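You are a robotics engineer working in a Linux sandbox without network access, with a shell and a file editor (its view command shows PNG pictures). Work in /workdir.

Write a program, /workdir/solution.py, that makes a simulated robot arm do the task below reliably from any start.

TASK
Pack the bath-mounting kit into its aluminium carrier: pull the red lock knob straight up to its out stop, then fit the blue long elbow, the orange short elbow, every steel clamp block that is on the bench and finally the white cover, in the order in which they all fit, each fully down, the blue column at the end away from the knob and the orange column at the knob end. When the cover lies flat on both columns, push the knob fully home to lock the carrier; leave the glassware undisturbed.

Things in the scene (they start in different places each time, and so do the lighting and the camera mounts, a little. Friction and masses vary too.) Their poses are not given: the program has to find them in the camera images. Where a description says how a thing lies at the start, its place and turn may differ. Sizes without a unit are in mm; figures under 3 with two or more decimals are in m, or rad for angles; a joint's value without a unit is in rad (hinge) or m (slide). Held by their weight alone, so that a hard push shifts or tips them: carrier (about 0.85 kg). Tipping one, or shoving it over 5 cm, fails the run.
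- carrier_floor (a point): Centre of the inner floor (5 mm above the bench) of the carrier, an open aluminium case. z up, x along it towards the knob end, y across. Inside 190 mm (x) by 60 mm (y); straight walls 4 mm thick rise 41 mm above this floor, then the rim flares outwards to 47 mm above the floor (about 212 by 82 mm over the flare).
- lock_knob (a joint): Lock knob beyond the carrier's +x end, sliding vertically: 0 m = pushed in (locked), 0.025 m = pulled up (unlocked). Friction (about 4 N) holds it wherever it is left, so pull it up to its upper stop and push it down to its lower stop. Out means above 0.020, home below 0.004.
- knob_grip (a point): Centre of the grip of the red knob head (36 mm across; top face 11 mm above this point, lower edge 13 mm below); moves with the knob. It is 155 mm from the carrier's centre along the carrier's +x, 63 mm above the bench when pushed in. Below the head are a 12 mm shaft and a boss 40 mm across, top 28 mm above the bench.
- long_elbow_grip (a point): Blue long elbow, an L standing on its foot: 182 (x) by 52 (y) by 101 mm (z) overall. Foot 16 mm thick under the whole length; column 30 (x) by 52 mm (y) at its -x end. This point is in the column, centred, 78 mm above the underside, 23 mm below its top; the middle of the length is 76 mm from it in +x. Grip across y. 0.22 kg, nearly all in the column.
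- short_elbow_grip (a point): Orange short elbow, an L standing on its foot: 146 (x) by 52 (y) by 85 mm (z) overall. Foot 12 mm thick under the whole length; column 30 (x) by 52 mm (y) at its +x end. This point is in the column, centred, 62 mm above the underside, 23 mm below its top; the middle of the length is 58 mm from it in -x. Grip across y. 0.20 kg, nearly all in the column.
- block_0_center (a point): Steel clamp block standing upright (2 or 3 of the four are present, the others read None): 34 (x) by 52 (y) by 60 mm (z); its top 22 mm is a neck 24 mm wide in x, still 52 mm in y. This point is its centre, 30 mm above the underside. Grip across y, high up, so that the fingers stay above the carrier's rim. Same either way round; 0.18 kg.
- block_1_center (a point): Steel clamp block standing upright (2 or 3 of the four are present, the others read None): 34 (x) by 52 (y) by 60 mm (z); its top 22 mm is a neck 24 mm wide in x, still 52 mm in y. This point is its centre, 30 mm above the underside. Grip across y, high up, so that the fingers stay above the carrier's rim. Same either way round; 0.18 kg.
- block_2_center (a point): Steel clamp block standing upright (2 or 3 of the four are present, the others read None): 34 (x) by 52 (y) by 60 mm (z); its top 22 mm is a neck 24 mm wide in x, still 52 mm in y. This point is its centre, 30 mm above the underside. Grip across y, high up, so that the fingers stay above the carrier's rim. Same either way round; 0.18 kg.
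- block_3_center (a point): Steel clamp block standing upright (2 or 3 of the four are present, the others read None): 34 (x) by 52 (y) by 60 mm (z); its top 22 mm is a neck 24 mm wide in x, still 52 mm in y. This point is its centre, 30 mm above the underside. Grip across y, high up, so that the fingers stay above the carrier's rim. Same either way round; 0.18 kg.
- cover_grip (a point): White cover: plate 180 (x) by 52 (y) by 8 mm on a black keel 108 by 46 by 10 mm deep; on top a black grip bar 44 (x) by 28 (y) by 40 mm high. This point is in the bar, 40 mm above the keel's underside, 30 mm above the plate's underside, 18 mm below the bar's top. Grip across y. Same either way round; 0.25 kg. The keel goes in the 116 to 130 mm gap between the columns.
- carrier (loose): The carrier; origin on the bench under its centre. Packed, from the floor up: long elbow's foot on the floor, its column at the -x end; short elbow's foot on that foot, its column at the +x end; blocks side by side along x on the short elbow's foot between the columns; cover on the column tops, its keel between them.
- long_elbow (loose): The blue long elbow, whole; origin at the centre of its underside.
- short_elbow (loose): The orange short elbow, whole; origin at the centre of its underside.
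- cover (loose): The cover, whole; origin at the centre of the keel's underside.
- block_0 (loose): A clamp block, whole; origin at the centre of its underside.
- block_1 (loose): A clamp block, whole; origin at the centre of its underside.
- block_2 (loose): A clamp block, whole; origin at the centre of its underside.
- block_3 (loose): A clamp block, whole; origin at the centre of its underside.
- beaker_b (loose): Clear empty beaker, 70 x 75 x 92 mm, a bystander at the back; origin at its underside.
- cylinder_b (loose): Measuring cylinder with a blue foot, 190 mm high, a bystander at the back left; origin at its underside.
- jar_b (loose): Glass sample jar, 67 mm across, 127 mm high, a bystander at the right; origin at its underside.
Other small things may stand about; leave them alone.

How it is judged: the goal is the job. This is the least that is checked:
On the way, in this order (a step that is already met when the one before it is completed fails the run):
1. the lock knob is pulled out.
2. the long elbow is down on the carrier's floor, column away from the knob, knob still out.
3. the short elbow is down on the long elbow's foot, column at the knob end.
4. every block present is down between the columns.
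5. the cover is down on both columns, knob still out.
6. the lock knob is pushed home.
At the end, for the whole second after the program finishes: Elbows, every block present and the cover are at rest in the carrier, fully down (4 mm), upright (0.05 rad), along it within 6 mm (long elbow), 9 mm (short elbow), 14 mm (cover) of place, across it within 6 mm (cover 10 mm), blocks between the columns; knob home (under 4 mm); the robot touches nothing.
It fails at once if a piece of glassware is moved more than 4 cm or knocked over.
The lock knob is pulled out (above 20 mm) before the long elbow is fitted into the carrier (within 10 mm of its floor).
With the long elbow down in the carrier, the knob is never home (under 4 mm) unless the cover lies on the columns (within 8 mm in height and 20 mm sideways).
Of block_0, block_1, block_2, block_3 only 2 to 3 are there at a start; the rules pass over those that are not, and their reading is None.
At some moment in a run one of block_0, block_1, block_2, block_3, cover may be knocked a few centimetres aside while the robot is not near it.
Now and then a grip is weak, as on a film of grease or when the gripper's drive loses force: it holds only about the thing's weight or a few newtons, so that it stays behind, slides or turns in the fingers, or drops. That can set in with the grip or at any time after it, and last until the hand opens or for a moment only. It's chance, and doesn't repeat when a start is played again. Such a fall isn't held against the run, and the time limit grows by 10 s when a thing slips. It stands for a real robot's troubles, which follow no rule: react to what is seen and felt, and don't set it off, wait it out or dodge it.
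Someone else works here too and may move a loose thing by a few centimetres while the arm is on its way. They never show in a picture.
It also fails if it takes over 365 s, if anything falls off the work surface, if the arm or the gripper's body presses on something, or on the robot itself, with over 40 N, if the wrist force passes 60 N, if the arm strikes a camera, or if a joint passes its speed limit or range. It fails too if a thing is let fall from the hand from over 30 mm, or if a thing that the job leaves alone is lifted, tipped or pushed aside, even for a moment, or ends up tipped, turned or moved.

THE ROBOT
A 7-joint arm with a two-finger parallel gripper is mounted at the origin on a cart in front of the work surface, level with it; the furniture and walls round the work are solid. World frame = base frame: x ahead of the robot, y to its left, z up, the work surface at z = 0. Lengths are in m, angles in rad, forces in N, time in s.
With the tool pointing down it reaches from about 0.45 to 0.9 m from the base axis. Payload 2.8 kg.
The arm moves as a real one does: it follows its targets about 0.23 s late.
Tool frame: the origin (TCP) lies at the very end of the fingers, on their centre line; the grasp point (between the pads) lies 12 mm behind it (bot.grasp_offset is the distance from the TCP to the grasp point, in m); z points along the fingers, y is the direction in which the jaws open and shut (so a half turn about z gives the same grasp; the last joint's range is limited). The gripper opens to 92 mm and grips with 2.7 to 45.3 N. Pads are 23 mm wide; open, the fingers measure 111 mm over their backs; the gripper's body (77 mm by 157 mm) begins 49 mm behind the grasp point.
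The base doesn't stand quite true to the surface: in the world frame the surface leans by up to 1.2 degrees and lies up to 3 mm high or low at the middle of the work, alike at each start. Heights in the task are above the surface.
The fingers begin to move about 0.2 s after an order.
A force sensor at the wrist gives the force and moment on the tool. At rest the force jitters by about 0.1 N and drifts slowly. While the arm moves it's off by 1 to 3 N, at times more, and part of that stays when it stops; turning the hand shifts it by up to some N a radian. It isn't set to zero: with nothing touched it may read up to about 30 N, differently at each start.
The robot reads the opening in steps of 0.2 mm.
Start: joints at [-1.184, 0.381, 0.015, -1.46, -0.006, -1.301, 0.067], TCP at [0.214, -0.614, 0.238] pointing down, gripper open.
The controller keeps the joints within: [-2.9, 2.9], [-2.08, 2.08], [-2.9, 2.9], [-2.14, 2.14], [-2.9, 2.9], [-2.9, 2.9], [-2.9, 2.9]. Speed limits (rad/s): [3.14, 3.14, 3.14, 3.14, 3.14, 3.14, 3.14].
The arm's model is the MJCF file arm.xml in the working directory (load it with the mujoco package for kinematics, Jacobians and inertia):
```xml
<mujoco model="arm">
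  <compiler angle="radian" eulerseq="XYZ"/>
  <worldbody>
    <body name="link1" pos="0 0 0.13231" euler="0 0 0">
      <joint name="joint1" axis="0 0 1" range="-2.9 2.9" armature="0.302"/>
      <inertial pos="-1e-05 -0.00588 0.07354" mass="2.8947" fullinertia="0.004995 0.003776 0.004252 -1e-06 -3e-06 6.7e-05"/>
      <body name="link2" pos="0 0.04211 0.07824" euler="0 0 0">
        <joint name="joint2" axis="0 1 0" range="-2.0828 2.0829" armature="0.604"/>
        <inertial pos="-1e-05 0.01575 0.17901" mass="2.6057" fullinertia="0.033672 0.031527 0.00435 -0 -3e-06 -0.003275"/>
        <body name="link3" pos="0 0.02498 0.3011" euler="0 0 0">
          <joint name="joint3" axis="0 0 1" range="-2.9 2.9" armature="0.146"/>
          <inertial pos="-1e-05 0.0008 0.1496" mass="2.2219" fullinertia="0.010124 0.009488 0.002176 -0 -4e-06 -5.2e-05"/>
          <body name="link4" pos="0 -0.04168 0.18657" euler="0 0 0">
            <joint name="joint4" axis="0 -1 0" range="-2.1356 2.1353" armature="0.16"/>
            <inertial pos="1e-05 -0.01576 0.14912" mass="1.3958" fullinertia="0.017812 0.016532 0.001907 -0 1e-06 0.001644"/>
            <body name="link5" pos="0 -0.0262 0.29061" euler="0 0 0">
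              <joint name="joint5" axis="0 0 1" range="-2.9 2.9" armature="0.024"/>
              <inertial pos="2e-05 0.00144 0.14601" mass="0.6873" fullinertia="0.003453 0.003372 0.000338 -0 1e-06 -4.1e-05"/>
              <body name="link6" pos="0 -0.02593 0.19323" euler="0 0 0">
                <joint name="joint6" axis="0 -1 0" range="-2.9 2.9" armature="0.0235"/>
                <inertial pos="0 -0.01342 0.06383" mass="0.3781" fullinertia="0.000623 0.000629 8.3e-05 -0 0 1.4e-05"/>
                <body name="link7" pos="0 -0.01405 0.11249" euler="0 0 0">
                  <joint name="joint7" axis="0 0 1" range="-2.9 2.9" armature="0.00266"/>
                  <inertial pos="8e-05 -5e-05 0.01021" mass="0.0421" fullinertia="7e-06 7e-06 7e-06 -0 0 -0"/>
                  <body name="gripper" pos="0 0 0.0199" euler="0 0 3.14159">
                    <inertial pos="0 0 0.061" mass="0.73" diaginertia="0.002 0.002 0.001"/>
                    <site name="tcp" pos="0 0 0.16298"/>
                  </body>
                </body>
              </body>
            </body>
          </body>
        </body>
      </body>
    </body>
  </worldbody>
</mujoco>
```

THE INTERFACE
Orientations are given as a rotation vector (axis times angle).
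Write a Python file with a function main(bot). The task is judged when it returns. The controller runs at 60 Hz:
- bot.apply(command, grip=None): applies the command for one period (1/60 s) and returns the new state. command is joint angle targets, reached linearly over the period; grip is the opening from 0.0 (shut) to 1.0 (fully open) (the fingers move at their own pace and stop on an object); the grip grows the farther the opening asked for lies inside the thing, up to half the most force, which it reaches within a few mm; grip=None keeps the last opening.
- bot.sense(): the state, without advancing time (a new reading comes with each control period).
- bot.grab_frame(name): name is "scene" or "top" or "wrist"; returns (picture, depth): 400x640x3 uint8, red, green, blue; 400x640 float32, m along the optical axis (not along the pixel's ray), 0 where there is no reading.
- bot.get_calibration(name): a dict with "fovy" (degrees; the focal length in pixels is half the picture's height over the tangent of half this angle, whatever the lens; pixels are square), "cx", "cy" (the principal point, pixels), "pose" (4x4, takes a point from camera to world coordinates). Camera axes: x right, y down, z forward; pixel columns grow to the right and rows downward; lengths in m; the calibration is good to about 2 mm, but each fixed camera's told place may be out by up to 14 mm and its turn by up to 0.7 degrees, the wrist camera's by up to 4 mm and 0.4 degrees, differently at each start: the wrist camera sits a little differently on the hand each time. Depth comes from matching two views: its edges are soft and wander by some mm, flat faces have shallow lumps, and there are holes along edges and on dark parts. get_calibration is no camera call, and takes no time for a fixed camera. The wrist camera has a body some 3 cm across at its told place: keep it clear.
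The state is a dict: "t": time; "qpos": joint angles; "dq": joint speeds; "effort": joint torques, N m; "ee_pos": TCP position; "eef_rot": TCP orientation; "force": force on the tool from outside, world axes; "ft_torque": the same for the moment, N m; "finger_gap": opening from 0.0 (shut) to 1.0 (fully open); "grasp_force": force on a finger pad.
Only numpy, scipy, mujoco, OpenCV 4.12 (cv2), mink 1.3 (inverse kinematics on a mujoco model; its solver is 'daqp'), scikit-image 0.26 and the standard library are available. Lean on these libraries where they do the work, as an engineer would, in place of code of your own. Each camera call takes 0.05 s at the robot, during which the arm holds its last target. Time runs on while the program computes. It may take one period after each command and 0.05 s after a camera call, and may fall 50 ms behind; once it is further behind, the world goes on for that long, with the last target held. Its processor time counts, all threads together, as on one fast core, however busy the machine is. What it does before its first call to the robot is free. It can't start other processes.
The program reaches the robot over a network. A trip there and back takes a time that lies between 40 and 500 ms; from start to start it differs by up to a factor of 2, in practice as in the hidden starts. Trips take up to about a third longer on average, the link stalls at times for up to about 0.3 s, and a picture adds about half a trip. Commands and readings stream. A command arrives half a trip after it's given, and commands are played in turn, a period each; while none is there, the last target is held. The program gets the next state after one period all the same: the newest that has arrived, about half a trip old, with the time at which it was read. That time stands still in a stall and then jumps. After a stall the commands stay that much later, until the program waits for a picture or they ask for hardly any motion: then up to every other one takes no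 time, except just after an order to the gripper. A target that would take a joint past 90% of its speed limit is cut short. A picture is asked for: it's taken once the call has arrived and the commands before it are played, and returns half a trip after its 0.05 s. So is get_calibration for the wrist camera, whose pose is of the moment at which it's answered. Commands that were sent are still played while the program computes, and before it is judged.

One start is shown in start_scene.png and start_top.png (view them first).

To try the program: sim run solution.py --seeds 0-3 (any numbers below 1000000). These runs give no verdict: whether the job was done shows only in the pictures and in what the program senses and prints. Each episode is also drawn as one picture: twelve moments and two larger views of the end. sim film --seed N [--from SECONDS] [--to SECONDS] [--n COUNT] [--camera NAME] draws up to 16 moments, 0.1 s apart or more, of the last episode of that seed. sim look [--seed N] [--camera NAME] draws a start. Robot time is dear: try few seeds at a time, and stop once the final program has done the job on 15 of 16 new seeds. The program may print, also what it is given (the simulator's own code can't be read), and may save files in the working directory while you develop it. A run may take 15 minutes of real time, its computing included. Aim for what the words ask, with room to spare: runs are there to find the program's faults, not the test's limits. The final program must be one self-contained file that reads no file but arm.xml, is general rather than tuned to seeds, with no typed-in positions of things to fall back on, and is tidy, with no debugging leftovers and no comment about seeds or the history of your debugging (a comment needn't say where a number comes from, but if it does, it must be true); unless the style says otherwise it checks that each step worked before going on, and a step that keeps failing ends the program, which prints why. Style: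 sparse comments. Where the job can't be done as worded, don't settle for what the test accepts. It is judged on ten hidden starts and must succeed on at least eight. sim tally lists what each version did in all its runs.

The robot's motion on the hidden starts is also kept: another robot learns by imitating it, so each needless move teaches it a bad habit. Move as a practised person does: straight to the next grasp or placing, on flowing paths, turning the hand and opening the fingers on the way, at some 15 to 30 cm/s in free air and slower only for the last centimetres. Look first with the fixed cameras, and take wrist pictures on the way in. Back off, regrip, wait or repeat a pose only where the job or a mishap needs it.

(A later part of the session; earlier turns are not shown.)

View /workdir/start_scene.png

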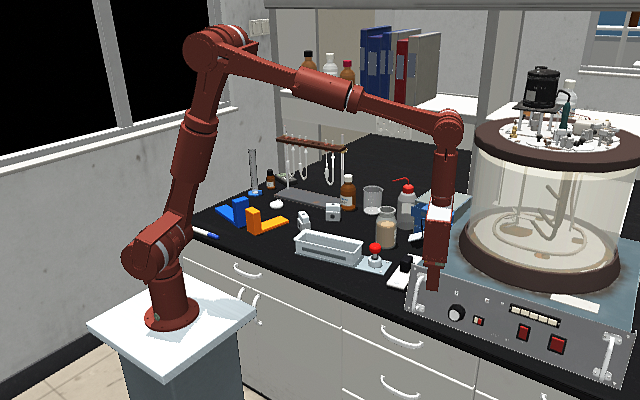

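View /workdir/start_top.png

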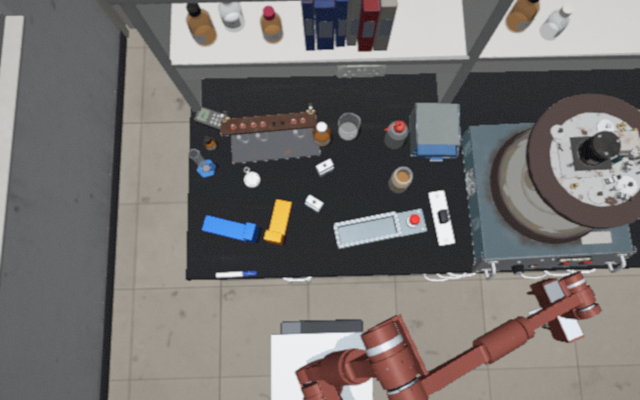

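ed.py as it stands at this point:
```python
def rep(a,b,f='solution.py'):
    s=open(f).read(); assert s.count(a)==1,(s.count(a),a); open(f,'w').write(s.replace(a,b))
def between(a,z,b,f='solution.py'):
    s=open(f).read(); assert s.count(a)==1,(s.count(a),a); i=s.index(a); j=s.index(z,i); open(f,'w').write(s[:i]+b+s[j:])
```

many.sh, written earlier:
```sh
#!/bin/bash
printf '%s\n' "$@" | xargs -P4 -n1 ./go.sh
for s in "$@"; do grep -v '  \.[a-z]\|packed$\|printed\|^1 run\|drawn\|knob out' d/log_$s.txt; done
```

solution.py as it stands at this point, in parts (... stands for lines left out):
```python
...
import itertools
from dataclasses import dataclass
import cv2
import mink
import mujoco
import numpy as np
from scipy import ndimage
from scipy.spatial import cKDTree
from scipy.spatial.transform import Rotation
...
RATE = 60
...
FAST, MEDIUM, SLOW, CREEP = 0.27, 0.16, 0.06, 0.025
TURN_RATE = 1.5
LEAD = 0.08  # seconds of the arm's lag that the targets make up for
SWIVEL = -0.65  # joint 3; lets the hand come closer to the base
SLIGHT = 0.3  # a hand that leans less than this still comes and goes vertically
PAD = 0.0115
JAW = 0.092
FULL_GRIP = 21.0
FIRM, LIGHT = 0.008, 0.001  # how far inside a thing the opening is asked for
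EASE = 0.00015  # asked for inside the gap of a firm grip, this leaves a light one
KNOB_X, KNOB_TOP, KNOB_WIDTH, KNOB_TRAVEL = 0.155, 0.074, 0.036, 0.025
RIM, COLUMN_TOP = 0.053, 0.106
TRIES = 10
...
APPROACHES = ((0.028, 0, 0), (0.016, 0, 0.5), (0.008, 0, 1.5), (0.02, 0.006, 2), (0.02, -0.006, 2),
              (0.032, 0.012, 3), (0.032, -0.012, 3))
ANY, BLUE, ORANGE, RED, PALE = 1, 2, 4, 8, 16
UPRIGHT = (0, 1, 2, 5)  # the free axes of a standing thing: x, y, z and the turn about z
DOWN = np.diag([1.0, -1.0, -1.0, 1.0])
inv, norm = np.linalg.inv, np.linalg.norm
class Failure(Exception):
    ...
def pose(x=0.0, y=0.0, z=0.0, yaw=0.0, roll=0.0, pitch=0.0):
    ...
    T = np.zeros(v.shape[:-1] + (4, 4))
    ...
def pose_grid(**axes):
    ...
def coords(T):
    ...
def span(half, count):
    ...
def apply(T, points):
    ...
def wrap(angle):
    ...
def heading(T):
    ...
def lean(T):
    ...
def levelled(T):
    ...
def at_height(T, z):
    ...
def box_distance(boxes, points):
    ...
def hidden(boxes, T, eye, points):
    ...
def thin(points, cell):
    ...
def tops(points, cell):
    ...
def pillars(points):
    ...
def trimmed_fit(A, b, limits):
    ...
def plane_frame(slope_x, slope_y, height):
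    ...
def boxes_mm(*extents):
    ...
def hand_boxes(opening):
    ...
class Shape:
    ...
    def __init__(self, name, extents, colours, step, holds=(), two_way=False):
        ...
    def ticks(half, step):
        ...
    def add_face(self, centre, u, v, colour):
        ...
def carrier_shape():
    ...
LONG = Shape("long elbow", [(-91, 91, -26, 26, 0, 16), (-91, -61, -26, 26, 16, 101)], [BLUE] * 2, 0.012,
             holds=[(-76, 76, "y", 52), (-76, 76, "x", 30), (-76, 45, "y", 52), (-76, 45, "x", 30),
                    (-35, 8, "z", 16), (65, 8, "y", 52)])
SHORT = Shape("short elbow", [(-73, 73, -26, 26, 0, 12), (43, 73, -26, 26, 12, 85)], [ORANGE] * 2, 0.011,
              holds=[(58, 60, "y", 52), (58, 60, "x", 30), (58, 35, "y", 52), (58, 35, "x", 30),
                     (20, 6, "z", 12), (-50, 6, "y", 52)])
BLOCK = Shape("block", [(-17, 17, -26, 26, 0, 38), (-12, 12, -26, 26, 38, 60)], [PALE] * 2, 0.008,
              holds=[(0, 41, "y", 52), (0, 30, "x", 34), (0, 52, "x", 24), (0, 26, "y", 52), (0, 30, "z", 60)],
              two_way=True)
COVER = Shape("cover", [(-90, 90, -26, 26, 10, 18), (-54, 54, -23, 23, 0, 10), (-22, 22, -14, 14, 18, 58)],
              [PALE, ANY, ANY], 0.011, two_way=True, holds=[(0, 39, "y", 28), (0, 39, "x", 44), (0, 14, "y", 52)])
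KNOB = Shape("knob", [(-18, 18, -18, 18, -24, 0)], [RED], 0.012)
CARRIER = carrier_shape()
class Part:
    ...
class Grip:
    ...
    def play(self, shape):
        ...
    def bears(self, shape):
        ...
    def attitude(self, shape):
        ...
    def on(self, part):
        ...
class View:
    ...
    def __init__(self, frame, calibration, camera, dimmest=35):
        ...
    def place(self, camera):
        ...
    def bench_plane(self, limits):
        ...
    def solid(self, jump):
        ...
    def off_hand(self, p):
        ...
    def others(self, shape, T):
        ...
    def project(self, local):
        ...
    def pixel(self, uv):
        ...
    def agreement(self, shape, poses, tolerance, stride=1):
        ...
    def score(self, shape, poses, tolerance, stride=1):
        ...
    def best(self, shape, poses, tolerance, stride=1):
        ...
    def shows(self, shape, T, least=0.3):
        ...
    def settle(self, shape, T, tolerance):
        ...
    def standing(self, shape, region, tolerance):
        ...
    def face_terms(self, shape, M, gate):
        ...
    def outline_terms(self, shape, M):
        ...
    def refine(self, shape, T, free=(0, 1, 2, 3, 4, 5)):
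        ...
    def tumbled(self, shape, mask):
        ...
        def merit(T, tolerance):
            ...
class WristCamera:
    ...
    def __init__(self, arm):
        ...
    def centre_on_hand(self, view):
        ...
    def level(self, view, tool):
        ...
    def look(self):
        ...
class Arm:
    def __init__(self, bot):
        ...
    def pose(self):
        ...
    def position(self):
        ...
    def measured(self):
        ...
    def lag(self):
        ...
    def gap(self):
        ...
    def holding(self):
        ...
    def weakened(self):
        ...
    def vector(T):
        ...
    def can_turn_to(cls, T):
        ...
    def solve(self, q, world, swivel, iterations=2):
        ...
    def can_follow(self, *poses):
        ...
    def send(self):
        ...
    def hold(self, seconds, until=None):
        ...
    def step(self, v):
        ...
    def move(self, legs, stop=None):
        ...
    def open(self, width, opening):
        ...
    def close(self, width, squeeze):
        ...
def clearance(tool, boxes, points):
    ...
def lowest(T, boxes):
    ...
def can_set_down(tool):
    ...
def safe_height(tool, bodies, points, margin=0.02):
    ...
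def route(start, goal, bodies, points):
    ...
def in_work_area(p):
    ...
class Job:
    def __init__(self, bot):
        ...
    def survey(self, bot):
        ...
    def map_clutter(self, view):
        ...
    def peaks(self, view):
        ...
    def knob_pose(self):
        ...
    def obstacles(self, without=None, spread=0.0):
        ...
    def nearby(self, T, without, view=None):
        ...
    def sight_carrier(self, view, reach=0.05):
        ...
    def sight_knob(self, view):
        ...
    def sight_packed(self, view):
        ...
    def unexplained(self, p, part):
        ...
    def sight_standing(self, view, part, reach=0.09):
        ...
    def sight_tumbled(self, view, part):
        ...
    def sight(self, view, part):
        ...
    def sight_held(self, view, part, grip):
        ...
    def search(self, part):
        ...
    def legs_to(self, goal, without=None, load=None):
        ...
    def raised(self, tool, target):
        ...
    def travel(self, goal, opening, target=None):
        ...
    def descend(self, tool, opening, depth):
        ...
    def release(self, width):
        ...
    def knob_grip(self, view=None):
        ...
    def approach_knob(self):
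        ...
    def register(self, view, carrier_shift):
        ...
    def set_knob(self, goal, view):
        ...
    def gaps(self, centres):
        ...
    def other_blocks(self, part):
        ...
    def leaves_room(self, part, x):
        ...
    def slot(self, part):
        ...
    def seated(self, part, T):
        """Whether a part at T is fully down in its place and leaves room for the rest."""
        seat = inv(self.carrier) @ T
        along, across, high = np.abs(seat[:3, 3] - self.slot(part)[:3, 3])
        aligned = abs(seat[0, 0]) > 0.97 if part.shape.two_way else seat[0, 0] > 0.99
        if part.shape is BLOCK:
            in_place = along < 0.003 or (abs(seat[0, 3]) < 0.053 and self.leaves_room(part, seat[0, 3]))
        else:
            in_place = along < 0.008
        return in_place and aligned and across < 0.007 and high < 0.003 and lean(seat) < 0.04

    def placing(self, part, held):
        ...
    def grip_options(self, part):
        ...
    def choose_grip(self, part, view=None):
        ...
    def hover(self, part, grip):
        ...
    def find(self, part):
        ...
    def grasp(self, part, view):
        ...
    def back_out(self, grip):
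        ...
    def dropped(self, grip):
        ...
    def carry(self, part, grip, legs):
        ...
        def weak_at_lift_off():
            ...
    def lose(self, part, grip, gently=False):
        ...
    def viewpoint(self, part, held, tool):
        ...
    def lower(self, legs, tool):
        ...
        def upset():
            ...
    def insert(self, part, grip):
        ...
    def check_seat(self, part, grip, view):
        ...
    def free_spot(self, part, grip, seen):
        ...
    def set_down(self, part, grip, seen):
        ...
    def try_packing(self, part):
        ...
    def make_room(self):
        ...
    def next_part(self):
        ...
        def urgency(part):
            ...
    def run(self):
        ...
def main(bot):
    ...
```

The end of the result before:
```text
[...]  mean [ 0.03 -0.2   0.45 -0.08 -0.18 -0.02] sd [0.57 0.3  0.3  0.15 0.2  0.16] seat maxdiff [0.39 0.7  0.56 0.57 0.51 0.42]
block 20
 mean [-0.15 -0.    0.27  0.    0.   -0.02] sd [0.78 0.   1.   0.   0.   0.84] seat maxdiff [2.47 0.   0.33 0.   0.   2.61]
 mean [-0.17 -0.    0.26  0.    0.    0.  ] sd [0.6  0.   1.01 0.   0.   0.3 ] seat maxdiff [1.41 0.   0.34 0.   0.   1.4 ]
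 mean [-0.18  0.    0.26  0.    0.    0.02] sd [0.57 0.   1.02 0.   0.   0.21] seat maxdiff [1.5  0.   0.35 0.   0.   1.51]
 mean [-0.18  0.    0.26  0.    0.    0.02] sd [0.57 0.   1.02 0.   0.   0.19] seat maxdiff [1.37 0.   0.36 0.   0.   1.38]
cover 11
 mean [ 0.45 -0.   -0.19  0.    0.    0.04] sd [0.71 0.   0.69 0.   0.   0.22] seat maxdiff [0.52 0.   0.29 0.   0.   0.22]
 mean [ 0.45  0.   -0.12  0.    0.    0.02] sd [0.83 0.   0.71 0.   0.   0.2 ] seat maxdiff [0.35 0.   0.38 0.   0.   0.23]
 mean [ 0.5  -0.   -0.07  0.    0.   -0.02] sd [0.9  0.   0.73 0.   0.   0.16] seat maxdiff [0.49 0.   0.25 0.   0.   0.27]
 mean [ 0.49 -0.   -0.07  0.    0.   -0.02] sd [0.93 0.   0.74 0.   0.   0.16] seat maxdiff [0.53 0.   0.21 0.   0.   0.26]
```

```bash
cd /workdir; python - <<'E'
from ed import *
rep("OW=1\n","");rep("1.0, OW)","1.0, 0.2)")
rep("and lean(seat) < 0.04","and lean(seat) < 0.045")
E
./many.sh 125 107 144 131; sed -n '/^class Job/,$p' solution.py | head -420
```

```bash
cd /workdir; sed -n '/^class Job/,$p' solution.py | tail -n +421; awk 'length>120' solution.py
```

```text
seed 125: ran (83.05 s, 1.1 s of it while the program computed)
  peaks (forces smoothed over 0.04 s; joint_speed as a share of its limit): {'wrist_N': 12.41, 'joint_speed': 0.56}; upsets: ['long_elbow was moved 32 mm at 2.3 s']
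     41.1 GRIP block [ 0.   0.  48.5 90.   0.   0. ] 0.044 -0.006 False
     50.3 GRIP block [  3.    0.   29.9  -0.    0.  -15. ] 0.08 0 True
     81.2 knob home: the kit is packed and locked
seed 107: ran (88.26 s, 1.02 s of it while the program computed)
  peaks (forces smoothed over 0.04 s; joint_speed as a share of its limit): {'wrist_N': 17.32, 'joint_speed': 0.49}; upsets: ['block_2 knocked at 51.2 s']
     52.6 GRIP block [  0.    0.   48.5 180.    0.    0. ] 0.084 0.012 True
     52.9 the grip on the block feels weak; gripping it again
     54.8 the grip on the block feels weak; gripping it again
     67.5 GRIP cover [  0.    0.   27.5 -90.    0.    0. ] 0.072 0 False
     86.6 knob home: the kit is packed and locked
seed 144: ran (74.43 s, 0.67 s of it while the program computed)
  peaks (forces smoothed over 0.04 s; joint_speed as a share of its limit): {'wrist_N': 16.66, 'joint_speed': 0.57}; upsets: ['long_elbow was moved 30 mm at 1.8 s']
     36.7 GRIP block [  3.   -0.   29.9 180.    0.   15. ] 0.08 0 True
     49.2 GRIP block [  3.    0.   29.9  -0.    0.  -15. ] 0.084 -0.012 True
     49.5 the grip on the block feels weak; gripping it again
     72.7 knob home: the kit is packed and locked
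seed 131: ran (90.47 s, 1.11 s of it while the program computed)
  peaks (forces smoothed over 0.04 s; joint_speed as a share of its limit): {'wrist_N': 21.14, 'joint_speed': 0.62}; upsets: ['block_2 knocked at 63.2 s']
     44.5 GRIP block [  3.    0.   29.9  -0.    0.  -15. ] 0.08 0 True
     67.2 GRIP cover [  0.    0.   27.5 -90.    0.    0. ] 0.076 -0.012 False
     88.7 knob home: the kit is packed and locked
class Job:
    def __init__(self, bot):
        self.arm = Arm(bot)
        self.survey(bot)
        self.camera = WristCamera(self.arm)
        self.knob = 0.0

    # ---- what is where

    def survey(self, bot):
        calibration = bot.get_calibration("top")
        view = View(bot.grab_frame("top"), calibration, calibration["pose"], dimmest=85)
        plane, bare = view.bench_plane((0.025, 0.012, 0.008, 0.008))
        if plane is None:
            raise Failure("the top camera doesn't show the bench")
        view.place(inv(plane_frame(*plane)) @ view.camera)
        self.front_edge = np.percentile(bare[:, 0], 0.5)

        red = view.points[(view.colours & RED > 0) & (np.abs(view.points[..., 2] - KNOB_TOP) < 0.016)]
        red = thin(red[in_work_area(red)] * [1, 1, 0], 0.012)
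        if not len(red):
            raise Failure("the top camera doesn't show the knob")
        turns = pose(yaw=np.arange(0, 2 * np.pi, 0.05)) @ pose(x=-KNOB_X)
        rough = view.best(CARRIER, (pose(*red.T)[:, None] @ turns).reshape(-1, 4, 4), 0.015, 3)
        self.carrier = view.settle(CARRIER, rough, 0.014)

        peaks, self.parts = self.peaks(view), []
        for shape, fewest, most in ((LONG, 1, 1), (SHORT, 1, 1), (COVER, 1, 1), (BLOCK, 2, 3)):
            fits, count = [], 0
            for peak, area in peaks:
                if abs(peak[2] - shape.top) < 0.015:
                    for T in view.standing(shape, lambda p: norm(p[:, :2] - peak[:2], axis=1) < 0.012, 0.016)[:1]:
                        T = view.settle(shape, T, 0.014)
                        fits.append((view.score(shape, T[None], 0.028)[0] * min(1, area / 110), T))
            for score, T in sorted(fits, key=lambda fit: -fit[0]):
                if score > 0.35 and count < most and all(norm(T[:2, 3] - p.pose[:2, 3]) > 0.03 for p in self.parts):
                    self.parts.append(Part(shape, T))
                    count += 1
            if count < fewest:
                raise Failure(f"the top camera shows too few of: {shape.name}")

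        self.clutter = self.map_clutter(view)

    def map_clutter(self, view):
        """The tops of all other things, grown a little as the depth's edges are soft."""
        nearest = cv2.erode(np.where(view.solid(0.08), view.depth, np.float32(9)), np.ones((5, 5), np.uint8))
        p = apply(view.camera, (view.rays * nearest[..., None])[nearest < 9])
        p = p[(p[:, 2] > 0.025) | ((p[:, 2] > 0) & (view.brightness[nearest < 9] > 100))]
        p = p[(p[:, 0] > 0.3) & (p[:, 0] < 0.87) & (np.abs(p[:, 1] + 0.1) < 0.65)]
        p = p[(p[:, 0] > 0.37) | (p[:, 2] < 0.2)]  # leaves out the robot's own wrist
        eye = view.camera[:3, 3]
        for shape, T in [(CARRIER, self.carrier)] + [(part.shape, part.pose) for part in self.parts]:
            own = (norm(p[:, :2] - T[:2, 3], axis=1) < 0.25) & (p[:, 2] < shape.boxes[:, 1, 2].max() + 0.02)
            own[own] = hidden(shape.boxes + [[-0.016], [0.016]], T, eye, eye + 1.03 * (p[own] - eye))
            p = p[~own]
        return tops(p, 0.006)

    def peaks(self, view):
        """The top of each small raised thing beside the carrier, and its area in pixels."""
        peaks, height = [], view.points[..., 2] * (view.depth > 0)
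        for raised in (height > 0.066, (height > 0.036) & ~ndimage.binary_dilation(height > 0.073, iterations=3)):
            raised[raised] = box_distance(CARRIER.boxes, apply(inv(self.carrier), view.points[raised])) > 0.008
            count, labels, stats, _ = cv2.connectedComponentsWithStats(raised.astype(np.uint8), connectivity=4)
            for i in range(1, count):
                if 35 < stats[i, cv2.CC_STAT_AREA] < 450:
                    p = view.points[labels == i]
                    if in_work_area(p).all():
                        peaks.append((p[p[:, 2] > np.median(p[:, 2])].mean(0), len(p)))
        return peaks

    def knob_pose(self):
        return self.carrier @ pose(KNOB_X, 0, KNOB_TOP + self.knob)

    def obstacles(self, without=None, spread=0.0):
        """Points on everything in the way; loose parts are spread out, as they may have been moved."""
        clouds = [self.clutter, apply(self.carrier, CARRIER.skin)]
        if without is not KNOB:
            clouds.append(apply(self.knob_pose(), KNOB.skin))
        for part in self.parts:
            if part is without:
                continue
            p = apply(part.pose if part.seat is None else self.carrier @ part.seat, part.shape.skin)
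            clouds.append(p)
            if spread and part.seat is None:
                p = thin(p[p[:, 2] > p[:, 2].max() - 0.004], 0.015)
                clouds += [apply(T, p) for T in pose_grid(x=span(spread, 2), y=span(spread, 2))]
        return np.vstack(clouds)

    def nearby(self, T, without, view=None):
        """Obstacle points round a place, with what a wrist picture adds to them."""
        p = self.obstacles(without)
        if view is not None:
            p = np.vstack([p, view.others(KNOB if without is KNOB else without.shape, T)])
        p = p[norm(p[:, :2] - T[:2, 3], axis=1) < 0.21 + lean(T) * p[:, 2] / 2]
        return np.vstack([p[p[:, 2] <= 0.16], pillars(p[p[:, 2] > 0.16])])

    def sight_carrier(self, view, reach=0.05):
        """Refits the carrier; a place further off is believed only if it fits clearly better."""
        T = view.refine(CARRIER, self.carrier, UPRIGHT)
        if view.shows(CARRIER, T, 0.15):
            poses = T @ pose(x=span(reach, 31))
        else:
            count = 2 * round(reach / 0.008) + 1
            poses = self.carrier @ pose_grid(x=span(reach, count), y=span(reach, count), yaw=span(0.35, 11))
        other = view.best(CARRIER, poses, 0.005, 1 if len(poses) < 100 else 3)
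        other = view.refine(CARRIER, view.settle(CARRIER, other, 0.003), UPRIGHT)
        match, miss = view.agreement(CARRIER, np.array([T, other]), 0.003)
        if miss[0] > miss[1] + 0.008 or match[1] > match[0] + 0.08:
            T = other
        if not view.shows(CARRIER, T, 0.1):
            return False
        self.carrier = T
        return True

    def sight_knob(self, view):
        p = view.points[(view.points[..., 2] > RIM) & view.solid(0.004)]
        p = apply(inv(self.carrier), p) - [KNOB_X, 0, KNOB_TOP]
        z = p[(norm(p[:, :2], axis=1) < 0.011) & (p[:, 2] > -0.006) & (p[:, 2] < 0.035), 2]
        if len(z) > 30:
            self.knob = float(np.median(z))
        return len(z) > 30

    def sight_packed(self, view):
        """Refits the packed parts. A block or cover that no longer sits well counts as loose again."""
        packed = [p for p in self.parts if p.seat is not None]
        for part in reversed(packed):
            shape, T = part.shape, self.carrier @ part.seat
            if shape is BLOCK:
                shifts = span(0.06, 61)
                for other in packed:
                    if other.shape is BLOCK and other is not part:
                        apart = other.seat[0, 3] - part.seat[0, 3]
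                        shifts = shifts[(apart - shifts) * np.sign(apart) > 0.02]
                poses = self.carrier @ pose(x=shifts) @ part.seat
                T = poses[(view.score(shape, poses, 0.003) - 1.5 * np.abs(shifts)).argmax()]
            part.pose = view.best(shape, np.array([view.refine(shape, T, (0,)), T]), 0.003)
            match, miss = view.agreement(shape, part.pose[None], 0.004)
            if match > 0.08 and miss < 0.3 * match:
                part.seat = inv(self.carrier) @ part.pose
            elif shape.two_way and miss > 0.08 + 0.5 * match:
                part.lost = True
        for part in packed:
            if part.lost or (part.shape is COVER and not self.seated(part, part.pose)):
                print(f"the packed {part.shape.name} has been knocked out of place")
                part.seat = None
        return all(part.seat is not None for part in packed)

    def unexplained(self, p, part):
        """Which points belong neither to the carrier nor to another part."""
        free = box_distance(CARRIER.boxes, apply(inv(self.carrier), p)) > 0.004
        for other in self.parts:
            if other is not part and other.shape.colour == part.shape.colour:
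                T, margin = (other.pose, 0.01) if other.seat is None else (self.carrier @ other.seat, 0.003)
                free &= box_distance(other.shape.boxes, apply(inv(T), p)) > margin
        return free

    def sight_standing(self, view, part, reach=0.09):
        shape = part.shape
        expected = apply(part.pose, shape.grip)[:2]
        poses = view.standing(shape, lambda p: (norm(p[:, :2] - expected, axis=1) < reach)
                              & self.unexplained(p, part), 0.005)
        for _ in range(3):
            if not len(poses):
                break
            T = view.refine(shape, view.settle(shape, poses[0], 0.003), UPRIGHT)
            if view.shows(shape, T, 0.45):
                return T
            poses = poses[norm(poses[:, :2, 3] - poses[0, :2, 3], axis=1) > 0.02]
        return None

    def sight_tumbled(self, view, part):
        mask = (view.colours & part.shape.colour > 0) & view.solid(0.008)
        mask &= (view.points[..., 2] > 0.005) & (view.points[..., 2] < 0.2)
        p = view.points[mask]
        mask[mask] = self.unexplained(p, part) & view.off_hand(p) & in_work_area(p)
        mask = ndimage.binary_opening(mask, iterations=2)
        bridge = np.ones((7, 7) if part.shape is BLOCK else (15, 15), np.uint8)
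        labels = ndimage.label(cv2.dilate(mask.astype(np.uint8), bridge))[0] * mask
        blobs = [labels == i for i in np.flatnonzero(np.bincount(labels[mask]) > 300)]
        blobs.sort(key=lambda blob: norm(view.points[blob].mean(0)[:2] - part.pose[:2, 3]))
        size = norm(np.ptp(part.shape.skin, axis=0))
        for blob in [b for b in blobs if np.ptp(view.points[b], axis=0).max() < 1.6 * size][:4]:
            T = view.tumbled(part.shape, blob)
            if T is not None:
                return levelled(T) if lean(T) < 0.03 else T
        return None

    def sight(self, view, part):
        T = self.sight_standing(view, part)
        if T is None and not part.lost:
            T = view.refine(part.shape, part.pose)
            T = T if view.shows(part.shape, T, 0.4) else None
        if T is None:
            T = self.sight_tumbled(view, part)
        part.lost, part.likely_upright = T is None, False
        if T is not None:
            part.pose = T
        return T is not None

    def sight_held(self, view, part, grip):
        """The part's pose in the tool frame, allowing for sliding and turning between the pads."""
        expected = inv(grip.tool)
        slips = pose_grid(x=span(0.012, 5), z=np.arange(-0.01, 0.036, 0.005), pitch=span(1.2, 25))
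        poses = view.tool @ pose(z=-PAD) @ slips @ pose(z=PAD) @ expected
        guesses = view.tool @ expected, view.best(part.shape, poses, 0.004, 3)
        fits = [view.refine(part.shape, T, grip.play(part.shape)) for T in guesses]
        T = view.best(part.shape, np.array(fits), 0.002)
        return inv(view.tool) @ T if view.shows(part.shape, T, 0.12) else None

    def search(self, part):
        """Looks for a part where it was last, then from higher up and along the bench."""
        x, y, _ = apply(part.pose, part.shape.grip)
        x, y = np.array([x, y]) * max(1, 0.42 / np.hypot(x, y))
        sweep = [(0.52, side, 0.26) for side in sorted((-0.22, 0.0, 0.22), key=lambda side: abs(side - y))]
        tallest = part.shape.top if part.likely_upright else norm(np.ptp(part.shape.skin, axis=0))
        for place in [(x, y, max(tallest + 0.05, self.arm.pose[2, 3])), (x, y, 0.3)] + sweep:
            bearing = np.arctan2(place[1], place[0])
            yaw = bearing + np.clip(Arm.vector(self.arm.pose)[3] - bearing, -2.55, 2.55)
            self.travel(self.raised(pose(*place, yaw) @ DOWN, part), 0.08, part)
            view = self.camera.look()
            if norm(self.carrier[:2, 3] - place[:2]) < 0.12:
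                self.sight_carrier(view, 0.03)
            if self.sight(view, part):
                return view
        raise Failure(f"the {part.shape.name} can't be found")

    # ---- moving about

    def legs_to(self, goal, without=None, load=None):
        bodies = [(hand_boxes(self.arm.opening), np.eye(4))] + ([load] if load else [])
        start = self.arm.pose
        p = self.obstacles(without, 0.025)
        if not load and isinstance(without, Part) and not without.lost:
            p = np.vstack([p, apply(without.pose, without.shape.skin)])
        ends = np.array([start[:2, 3], goal[:2, 3]])
        p = p[((p[:, :2] > ends.min(0) - 0.22) & (p[:, :2] < ends.max(0) + 0.22)).all(1) & (p[:, 2] > 0.02)]
        return route(start, goal, bodies, tops(p, 0.01))

    def raised(self, tool, target):
        floor = safe_height(tool, [(hand_boxes(0.08), np.eye(4))], self.obstacles(target, 0.025))
        return at_height(tool, max(tool[2, 3], floor))

    def travel(self, goal, opening, target=None):
        legs = self.legs_to(goal, target)
        legs[1] += (opening,)
        self.arm.move(legs)

    def descend(self, tool, opening, depth):
        """Lines up clear of a thing that reaches `depth` into the hand, and slides the fingers over it."""
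        jaw = tool[:3, 1]
        up = np.array([0, 0, 1]) - jaw[2] * jaw if lean(tool @ DOWN) < SLIGHT else -tool[:3, 2]
        offset = self.arm.pose[:3, 3] - tool[:3, 3]
        back = min(max(offset @ up, depth + 0.02), depth + 0.025 + norm(np.cross(offset, up)) / 2)
        self.arm.opening = opening
        self.arm.move([(pose(*back * up) @ tool, MEDIUM), (pose(*0.012 * up) @ tool, 0.12), (tool, SLOW)])

    def release(self, width):
        """Lets go, and takes a picture while the fingers open."""
        self.arm.opening = width + 0.014
        view = self.camera.look()
        self.arm.open(width, self.arm.opening)
        return view

    # ---- the knob

    def knob_grip(self, view=None):
        top = self.knob_pose()
        points = self.nearby(top, KNOB, view)
        boxes, now = hand_boxes(KNOB_WIDTH + 0.024), Arm.vector(self.arm.pose)[3]
        options = []
        for yaw, depth in itertools.product(np.arange(24) * np.pi / 12, (0.021, 0.015)):
            tool = top @ pose(z=-depth, yaw=yaw) @ DOWN
            if Arm.can_turn_to(tool):
                options.append((abs(Arm.vector(tool)[3] - now) + abs(np.sin(yaw)) + (depth < 0.02), tool))
        best = np.inf, None
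        for cost, tool in sorted(options, key=lambda o: o[0]):
            if cost < best[0]:
                room = clearance(pose(z=-self.knob) @ tool, boxes, points)
                cost += 300 * max(0.015 - room, 0)
                if room > 0.002 and cost < best[0]:
                    best = cost, tool
        if best[1] is None:
            raise Failure("there is no room for the hand at the knob")
        return best[1]

    def approach_knob(self):
        first = not self.camera.centred
        before, goal = self.carrier, pose(z=0.058) @ self.knob_grip()
        for _ in range(2):
            self.travel(goal, JAW if first else KNOB_WIDTH + 0.03)
            view = self.camera.look()
            if self.sight_carrier(view, 0.08 if first else 0.05) and self.sight_knob(view):
                if first:
                    self.register(view, self.carrier[:3, 3] - before[:3, 3])
                return view
            goal = pose(*self.carrier[:3, 0] * -0.08) @ at_height(goal, 0.25)
        raise Failure("the wrist camera doesn't show the carrier and its knob")

    def register(self, view, carrier_shift):
        """Takes out the top camera's offset, by the things that the wrist camera sees as well."""
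        shifts = [carrier_shift]
        for part in sorted(self.parts, key=lambda p: norm(p.pose[:2, 3] - view.camera[:2, 3]))[:3]:
            T = self.sight_standing(view, part, 0.06)
            if T is not None:
                shifts.append(T[:3, 3] - part.pose[:3, 3])
        shift = pose(*np.clip(np.median(shifts, axis=0)[:2], -0.035, 0.035))
        self.clutter = apply(shift, self.clutter)
        self.front_edge += shift[0, 3]
        for part in self.parts:
            part.pose = shift @ part.pose

    def set_knob(self, goal, view):
        tool = self.knob_grip(view)
        self.descend(tool, KNOB_WIDTH + 0.024, 0.021)
        hold = inv(self.knob_pose()) @ tool
        for _ in range(TRIES):
            if self.arm.close(KNOB_WIDTH, FIRM if goal else LIGHT):
                stroke = goal - self.knob + (0.0005 if goal else -0.0018)
                start = self.arm.pose
                self.arm.move([(pose(z=0.8 * stroke) @ start, SLOW), (pose(z=stroke) @ start, CREEP)])
                self.arm.hold(0.15)
            view = self.release(KNOB_WIDTH)
            if self.sight_knob(view) and abs(self.knob - goal) < 0.002:
                return
            print(f"the knob stands at {self.knob * 1000:.0f} mm; gripping it again")
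            self.arm.move([(self.knob_pose() @ hold, SLOW)])
        raise Failure("the knob doesn't reach its stop")

    # ---- the parts

    def gaps(self, centres):
        """The free stretches between the columns and blocks at these centres, and how many blocks each takes."""
        faces = [self.parts[0].seat[0, 3] - 0.061, *np.add.outer(sorted(centres), [-0.017, 0.017]).ravel(),
                 self.parts[1].seat[0, 3] + 0.043]
        return [(lo, hi, int((hi - lo - 0.003) / 0.0365)) for lo, hi in np.reshape(faces, (-1, 2))]

    def other_blocks(self, part):
        """Centres of the other blocks that are packed, and the number still loose."""
        others = [p for p in self.parts if p.shape is BLOCK and p is not part]
        return [p.seat[0, 3] for p in others if p.seat is not None], sum(p.seat is None for p in others)

    def leaves_room(self, part, x):
        centres, loose = self.other_blocks(part)
        return sum(gap[2] for gap in self.gaps(centres + [x])) >= loose

    def slot(self, part):
        """Where the part belongs, in the carrier's frame."""
        if part.shape is LONG:
            return pose(-0.0005, 0, 0.005)
        if part.shape is SHORT:
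            return pose(0.018 + self.parts[0].seat[0, 3] / 2, 0, 0.021)
        if part.shape is COVER:
            return pose(np.mean(self.gaps([])[0][:2]), 0, 0.096)
        centres, loose = self.other_blocks(part)
        lo, hi, takes = max(self.gaps(centres), key=lambda gap: gap[1] - gap[0])
        if sum(gap[2] for gap in self.gaps(centres)) <= loose:
            return pose(lo + 0.021 if lo + hi < 0 else hi - 0.021, 0, 0.033)
        count = min(takes, loose + 1)
        return pose(lo + (hi - lo - 0.034 * count) / (count + 1) + 0.017, 0, 0.033)

    def seated(self, part, T):
        """Whether a part at T is fully down in its place and leaves room for the rest."""
        seat = inv(self.carrier) @ T
        along, across, high = np.abs(seat[:3, 3] - self.slot(part)[:3, 3])
        aligned = abs(seat[0, 0]) > 0.97 if part.shape.two_way else seat[0, 0] > 0.99
        if part.shape is BLOCK:
            in_place = along < 0.003 or (abs(seat[0, 3]) < 0.053 and self.leaves_room(part, seat[0, 3]))
        else:
            in_place = along < 0.008
        return in_place and aligned and across < 0.007 and high < 0.003 and lean(seat) < 0.045

    def placing(self, part, held):
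        """The tool pose, with the least turning, that puts a part held thus into its slot."""
        turns = (0, np.pi) if part.shape.two_way else (0,)
        tools = [self.carrier @ self.slot(part) @ pose(yaw=turn) @ inv(held) for turn in turns]
        start = Arm.vector(part.pose @ inv(held))[3]
        return min(tools, key=lambda T: abs(Arm.vector(T)[3] - start) + 10 * (not Arm.can_turn_to(T)))

    def grip_options(self, part):
        shape, now = part.shape, Arm.vector(self.arm.pose)[3]
        options = []
        for hold, flip, pitch in itertools.product(shape.holds, (0, np.pi), np.radians(np.arange(-165, 181, 15))):
            frame, width = hold
            if abs(frame[2, 1] * part.pose[2, 2]) > 0.9 or (not frame[2, 1] and abs(pitch) > lean(part.pose) + 0.6):
                continue
            grip = frame @ pose(yaw=flip, pitch=pitch) @ DOWN
            grip[:3, 3] += PAD * grip[:3, 2]
            tool = part.pose @ grip
            slant = lean(tool @ DOWN)
            if slant > 0.95 or abs(tool[2, 1]) > 0.7 or not Arm.can_turn_to(tool):
                continue
            yaw = Arm.vector(tool)[3]
            skew = lean(grip @ DOWN) if can_set_down(grip) else 2.0
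            direct = hold is shape.holds[0] and skew < SLIGHT
            cost = 0.8 * abs(yaw - now) + 4 * (slant + skew) + 6 * (slant ** 2 + skew ** 2)
            cost += abs(Arm.vector(self.placing(part, inv(grip)))[3] - yaw) if direct else 14
            cost += 8 * sum(np.allclose(grip[:3, :3], T[:3, :3]) for T in part.failed_grips)
            for back in (0, 0.008, 0.014, 0.019):
                shallow = grip.copy()
                shallow[:3, 3] -= back * grip[:3, 2]
                options += [(cost + awkward + 200 * back, Grip(shallow, width, width + spare, aside, direct))
                            for spare, aside, awkward in APPROACHES]
        return sorted(options, key=lambda o: o[0])

    def choose_grip(self, part, view=None):
        points = self.nearby(part.pose, part, view)
        centre = apply(part.pose, part.shape.grip)
        close, high = points[norm(points - centre, axis=1) < 0.1], points[points[:, 2] > centre[2]]
        best = np.inf, None
        for cost, grip in self.grip_options(part):
            if cost >= best[0]:
                break
            tool, boxes = grip.on(part), hand_boxes(grip.opening)
            fingers = clearance(tool, boxes[:2], close)
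            cost += 600 * max(0.006 - fingers, 0)
            if cost >= best[0] or fingers < 0.0015 or lowest(tool, boxes) < 0.004:
                continue
            if clearance(tool, np.array([[boxes[1, 0], boxes[0, 1]]]), close) < 0.0005:
                continue
            body = clearance(tool, boxes[2:], high)
```

```text
            cost += 500 * max(0.012 - body, 0)
            if cost >= best[0] or body < 0.003 or clearance(inv(part.pose) @ tool, boxes, part.shape.skin) < 0.003:
                continue
            dragged = clearance(tool @ inv(grip.tool), part.shape.boxes, points) if grip.aside else 1.0
            if dragged < 0.005 or not grip.bears(part.shape) or grip.attitude(part.shape) is None:
                continue
            easy = lean(tool @ DOWN) < 0.1 and norm(tool[:2, 3]) > 0.41
            if easy or self.arm.can_follow(tool @ pose(z=-0.06), tool):
                best = cost, grip
        return best[1]

    def hover(self, part, grip):
        """The pose on the way in from which the part is looked at."""
        if grip is None:
            tool = pose(*part.pose[:3, 3], np.arctan2(part.pose[1, 3], part.pose[0, 3])) @ DOWN
        else:
            tool = grip.on(part)
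            tool = tool if lean(tool @ DOWN) < SLIGHT else pose(*Arm.vector(tool)[:4]) @ DOWN
        tool = at_height(tool, apply(part.pose, part.shape.skin)[:, 2].max() + 0.045)
        room = clearance(tool, hand_boxes(0.08), self.nearby(part.pose, part))
        return tool if room > 0.008 else self.raised(tool, part)

    def find(self, part):
        """Brings the hand close over the part. Returns a wrist picture that shows it, or None."""
        view = self.search(part) if part.lost else None
        for _ in range(2):
            hover = self.hover(part, self.choose_grip(part, view))
            if view and (norm(hover[:3, 3] - self.arm.pose[:3, 3]) < 0.06 or self.seated(part, part.pose)):
                break
            self.travel(hover, 0.08, part)
            view = self.camera.look()
            if not self.sight(view, part):
                print(f"the {part.shape.name} isn't where it was")
                return None
        return view

    def grasp(self, part, view):
        grip = self.choose_grip(part, view)
        if grip is None:
            print(f"the hand can't get at the {part.shape.name}")
            return None
        tool = grip.on(part)
        ahead = pose(z=0.065) @ tool if lean(tool @ DOWN) < SLIGHT else tool @ pose(z=-0.075)
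        line = np.linspace(Arm.vector(self.arm.pose), Arm.vector(ahead), 7)
        points, body = self.nearby(part.pose, part), hand_boxes(grip.opening)[2:]
        if (norm(line[-1, :2] - line[0, :2]) > 0.07 or norm(line[-1, 3:] - line[0, 3:]) > 0.7
                or min(clearance(T, body, points) for T in pose(*line[1:-1].T) @ DOWN) < 0.003):
            self.travel(ahead, grip.opening, part)
        self.descend(tool, grip.opening, part.shape.top - part.shape.grip[2] + PAD if grip.direct else 0.05)
        if self.arm.close(grip.width, FIRM):
            return grip
        print(f"the fingers missed the {part.shape.name}")
        part.failed_grips += (grip.tool,)
        self.back_out(grip)
        return None

    def back_out(self, grip):
        self.arm.open(grip.width, grip.opening)
        if lean(self.arm.pose @ DOWN) > SLIGHT:
            self.arm.move([(self.arm.pose @ pose(z=-0.06), MEDIUM)])

    def dropped(self, grip):
        return self.arm.gap < grip.width - 0.004

    def carry(self, part, grip, legs):
        """Follows the legs with the part in hand; False, with the part marked lost, if it leaves the hand."""
        arm, start = self.arm, self.arm.pose
        resting = lowest(part.pose, part.shape.boxes) < 0.003

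        def weak_at_lift_off():
            return resting and arm.weakened and norm(arm.pose[:3, 3] - start[:3, 3]) < 0.025

        for _ in range(3):
            if arm.move(legs, lambda: self.dropped(grip) or weak_at_lift_off()):
                part.pose = arm.pose @ inv(grip.tool)
                return True
            if self.dropped(grip):
                break
            print(f"the grip on the {part.shape.name} feels weak; gripping it again")
            arm.opening = arm.gap - EASE
            arm.move([(start, 0.1)])
            arm.open(grip.width, grip.opening)
            arm.close(grip.width, FIRM)
        self.lose(part, grip, gently=norm(arm.position - start[:3, 3]) < 0.07)
        return False

    def lose(self, part, grip, gently=False):
        print(f"the {part.shape.name} slipped out of the hand")
        part.pose = inv(self.arm.bench) @ self.arm.measured @ inv(grip.tool)
        part.lost, part.likely_upright = True, gently

    def viewpoint(self, part, held, tool):
        """A pose on the way to the slot from which the rim shows past the hand and its load."""
        bodies = [(hand_boxes(part.shape.holds[0][1]), np.eye(4)), (part.shape.boxes, held)]
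        points = self.obstacles(part, 0.025)
        points = points[norm(points[:, :2] - tool[:2, 3], axis=1) < 0.32]
        above = at_height(tool, safe_height(tool, bodies, points))
        rim = apply(self.carrier, CARRIER.rim * [0.95, 0.85, 0.93])
        ends = (np.abs(CARRIER.rim[:, 0]) > 0.104) & (np.abs(CARRIER.rim[:, 1]) < 0.034)
        packed = [(p.shape.boxes, self.carrier @ p.seat) for p in self.parts if p.seat is not None]
        sides, ends = np.flatnonzero(~ends), np.flatnonzero(ends)
        corners = pose_grid(x=span(0.014, 3), y=span(0.019, 2), z=[BLOCK.top])[:, :3, 3]
        marks = np.vstack([rim] + [apply(place, corners) for boxes, place in packed if boxes is part.shape.boxes])
        start, fingers = self.arm.pose[:2, 3], bodies[0][0][:2] + [[-0.003], [0.003]]
        best = np.inf, above
        for T in pose_grid(x=span(0.09, 7), y=span(0.09, 7)) @ above:
            cost = norm(T[:2, 3] - start) + 1.3 * norm(T[:2, 3] - tool[:2, 3])
            if cost > best[0] or norm(T[:2, 3]) < 0.4:
                continue
            camera = T @ self.camera.mount
            x, y, z = apply(inv(camera), marks).T
            seen = (np.abs(x) < 1.1 * z) & (y > -0.68 * z) & (y < 0.38 * z)
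            for boxes, place in packed + [(fingers, T), (part.shape.boxes + [[-0.003], [0.003]], T @ held)]:
                seen &= ~hidden(boxes, place, camera[:3, 3], marks)
            cost += 0.3 * max(1 - seen[ends].sum() / 6, 0) + 0.3 * max(1 - seen[sides].sum() / 30, 0)
            cost += 0.1 * (~seen[len(rim):].reshape(-1, 2, 3).any(1)).sum()
            if cost < best[0]:
                height = max(safe_height(T, bodies, points), above[2, 3])
                cost += 2 * (height - above[2, 3])
                if cost < best[0]:
                    best = cost, at_height(T, height)
        return best[1]

    def lower(self, legs, tool):
        """Lowers the part with a light grip, which slides rather than presses. False if it is stopped short."""
        arm, forces, grips = self.arm, [], []
        rest = arm.state["force"]

        def upset():
            forces.append(arm.state["force"] - rest)
            grips.append(arm.holding)
            blocked = len(forces) > 4 and norm(np.median(forces[-5:], axis=0)) > 7
            return (blocked or not any(grips[-2:])) and arm.position[2] > tool[2, 3] + 0.005

        ease = arm.gap - (3 * EASE if arm.weakened else EASE)
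        legs = legs[:-1] + [(*legs[-1], ease), (pose(z=0.005) @ tool, SLOW), (pose(z=-0.001) @ tool, CREEP)]
        if not arm.move(legs, upset):
            return False
        arm.hold(1.0, lambda: upset() or arm.position[2] < tool[2, 3] + 0.002)
        return not upset()

    def insert(self, part, grip):
        """Takes the gripped part to its slot and lets go of it there."""
        arm, shape, held = self.arm, part.shape, inv(grip.tool)
        for _ in range(3):
            viewpoint = self.viewpoint(part, held, self.placing(part, held))
            if not self.carry(part, grip, self.legs_to(viewpoint, part, (shape.boxes, held))):
                return
            view = self.camera.look()
            if not arm.holding:
                return self.lose(part, grip)
            ready = self.sight_carrier(view) and self.sight_packed(view)
            if ready and shape is BLOCK:
                ready = any(gap[2] for gap in self.gaps(self.other_blocks(part)[0]))
            held = self.sight_held(view, part, grip)
            if held is None:
                break
            grip.tool, part.pose = inv(held), view.tool @ held
            tool = self.placing(part, held)
            room = clearance(tool, hand_boxes(grip.width + 0.014), self.nearby(tool @ held, part))
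            if not ready or lean(tool @ DOWN) > 0.45 or room < 0.002:
                break
            entry = (RIM if shape is LONG else COLUMN_TOP) - self.slot(part)[2, 3]
            above = pose(z=entry + 0.024) @ tool
            legs = [(at_height(arm.pose, max(arm.pose[2, 3], above[2, 3])), MEDIUM), (above, MEDIUM),
                    (pose(z=entry + 0.008) @ tool, 0.08), (pose(z=max(entry - 0.01, 0.006)) @ tool, SLOW)]
            if self.lower(legs, tool):
                return self.check_seat(part, grip, self.release(grip.width))
            if not arm.holding:
                return self.lose(part, grip, gently=True)
            print(f"the {shape.name} met something on the way in")
            arm.opening = grip.width - FIRM
        print(f"setting the {shape.name} down for a fresh grip")
        self.set_down(part, grip, view.others(shape, view.tool @ inv(grip.tool)))

    def check_seat(self, part, grip, view):
        T = view.refine(part.shape, view.tool @ inv(grip.tool), grip.play(part.shape))
        part.pose = T
        if not view.shows(part.shape, T, 0.12):
            part.lost = True
        elif self.seated(part, T):
            part.seat = inv(self.carrier) @ T
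        if part.seat is None:
            print(f"the {part.shape.name} isn't down in its place")

    def free_spot(self, part, grip, seen):
        """A tool pose that puts the held part on clear bench, upright if this grip allows it."""
        shape, arm = part.shape, self.arm
        points = tops(np.vstack([self.obstacles(part), seen]), 0.01)
        tree, points = cKDTree(points[:, :2]), pillars(points)
        attitude = grip.attitude(shape)
        spots = pose_grid(x=np.arange(0.44, 0.69, 0.03), y=span(0.36, 25), yaw=np.arange(12) * np.pi / 6) @ attitude
        lying = lean(attitude) > 1
        runway = shape.grip + np.outer([0.05, 0.08, 0.11], [0, 0, 1])  # where the hand comes from to stand it up
        outline = np.vstack([thin(shape.skin, 0.03), runway])
        feet = outline @ spots[:, :2, :3].transpose(0, 2, 1) + spots[:, None, :2, 3]
        room = tree.query(feet, distance_upper_bound=0.05)[0].min(1).clip(max=0.05)
        spots, feet, room = spots[room > 0.02], feet[room > 0.02], room[room > 0.02]
        now = Arm.vector(arm.pose)
        options = []
        for spot, foot, free in zip(spots, feet, room):
            tool = spot @ grip.tool
            within_reach = 0.43 < norm(tool[:2, 3] - 0.295 * tool[:2, 2]) < 0.78
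            if within_reach and foot[:, 0].min() > self.front_edge + 0.03 and Arm.can_turn_to(tool):
                change = Arm.vector(tool) - now
                cost = norm(change[:2]) + 0.1 * norm(change[3:]) - 8 * free + abs(tool[0, 3] - 0.53)
                wrist = tool[:2, 3] + 0.21 * spot[:2, 2]
                options.append((cost + 5 * lying * abs(norm(wrist) - 0.6), spot, tool))
        boxes = hand_boxes(grip.opening)
        for _, spot, tool in sorted(options, key=lambda o: o[0]):
            near = points[norm(points[:, :2] - apply(tool, np.array([0, 0, -0.2]))[:2], axis=1) < 0.28]
            if (min(clearance(T, boxes, near) for T in (tool, tool @ pose(z=-0.06))) > 0.025
                    and arm.can_follow(pose(z=0.1) @ tool, tool, tool @ pose(z=-0.06))):
                held_at, part.pose = part.pose, spot
                regrip, part.pose = self.choose_grip(part), held_at
                if regrip and (can_set_down(regrip.tool) if lying else regrip.direct):
                    return tool
        raise Failure(f"there is no room to set the {shape.name} down")

    def set_down(self, part, grip, seen):
        """Puts the part on the bench, clear of the points last seen, so that it can be gripped afresh."""
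        arm, shape = self.arm, part.shape
        for _ in range(4):
            tool = self.free_spot(part, grip, seen)
            spot = tool @ inv(grip.tool)
            if not self.carry(part, grip, self.legs_to(pose(z=0.075) @ tool, part, (shape.boxes, inv(grip.tool)))):
                return
            view = self.camera.look()
            if not arm.holding:
                return self.lose(part, grip)
            held = self.sight_held(view, part, grip)
            if held is None:
                break
            grip.tool, part.pose = inv(held), view.tool @ held
            seen = np.vstack([seen, view.others(shape, part.pose)])
            tool = spot @ grip.tool
            if (clearance(spot, shape.boxes, pillars(seen)) > 0.008
                    and lowest(tool, hand_boxes(grip.opening)) > 0.003 and arm.can_follow(tool)):
                break
        else:
            raise Failure(f"there is no room to set the {shape.name} down")
        self.lower([(pose(z=0.03) @ tool, MEDIUM), (pose(z=0.015) @ tool, SLOW)], tool)
        part.pose = spot
        self.back_out(grip)

    def try_packing(self, part):
        part.tries += 1
        if part.tries > TRIES:
            raise Failure(f"the {part.shape.name} isn't packed after {TRIES} tries")
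        view = self.find(part)
        if view is None:
            return
        if self.seated(part, part.pose):
            part.seat = inv(self.carrier) @ part.pose
        elif grip := self.grasp(part, view):
            if grip.direct:
                self.insert(part, grip)
            else:
                self.set_down(part, grip, view.others(part.shape, part.pose))
        if part.seat is not None:
            print(f"{part.shape.name} packed")

    def make_room(self):
        """If the packed blocks leave no room for the rest, the one furthest astray counts as loose again."""
        blocks = [p for p in self.parts if p.shape is BLOCK and p.seat is not None]
        if blocks and not self.leaves_room(blocks[0], blocks[0].seat[0, 3]):
            print("a packed block is in the way of the next")
            lo, hi, _ = self.gaps([])[0]
            part = max(blocks, key=lambda p: np.abs(np.linspace(lo + 0.017, hi - 0.017, 3) - p.seat[0, 3]).min())
            part.pose, part.seat = self.carrier @ part.seat, None

    def next_part(self):
        """Of the kind that is due, one that is astray in the carrier or lost, else the nearest."""
        def urgency(part):
            x, y, _ = np.abs(apply(inv(self.carrier), part.pose[:3, 3]))
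            return ((LONG, SHORT, BLOCK, COVER).index(part.shape), x > 0.11 or y > 0.045, not part.lost,
                    part.tries // 3, norm(part.pose[:2, 3] - self.arm.pose[:2, 3]))

        return min((p for p in self.parts if p.seat is None), key=urgency, default=None)

    def run(self):
        self.set_knob(KNOB_TRAVEL, self.approach_knob())
        print("knob out")
        while True:
            while part := self.next_part():
                self.try_packing(part)
                self.make_room()
            view = self.approach_knob()
            if self.sight_packed(view):
                break
        self.set_knob(0.0, view)
        self.arm.move([(pose(z=0.06) @ self.arm.pose, MEDIUM)])
        print("knob home: the kit is packed and locked")


def main(bot):
    try:
        Job(bot).run()
    except Failure as reason:
        print(f"stopped: {reason}")
```

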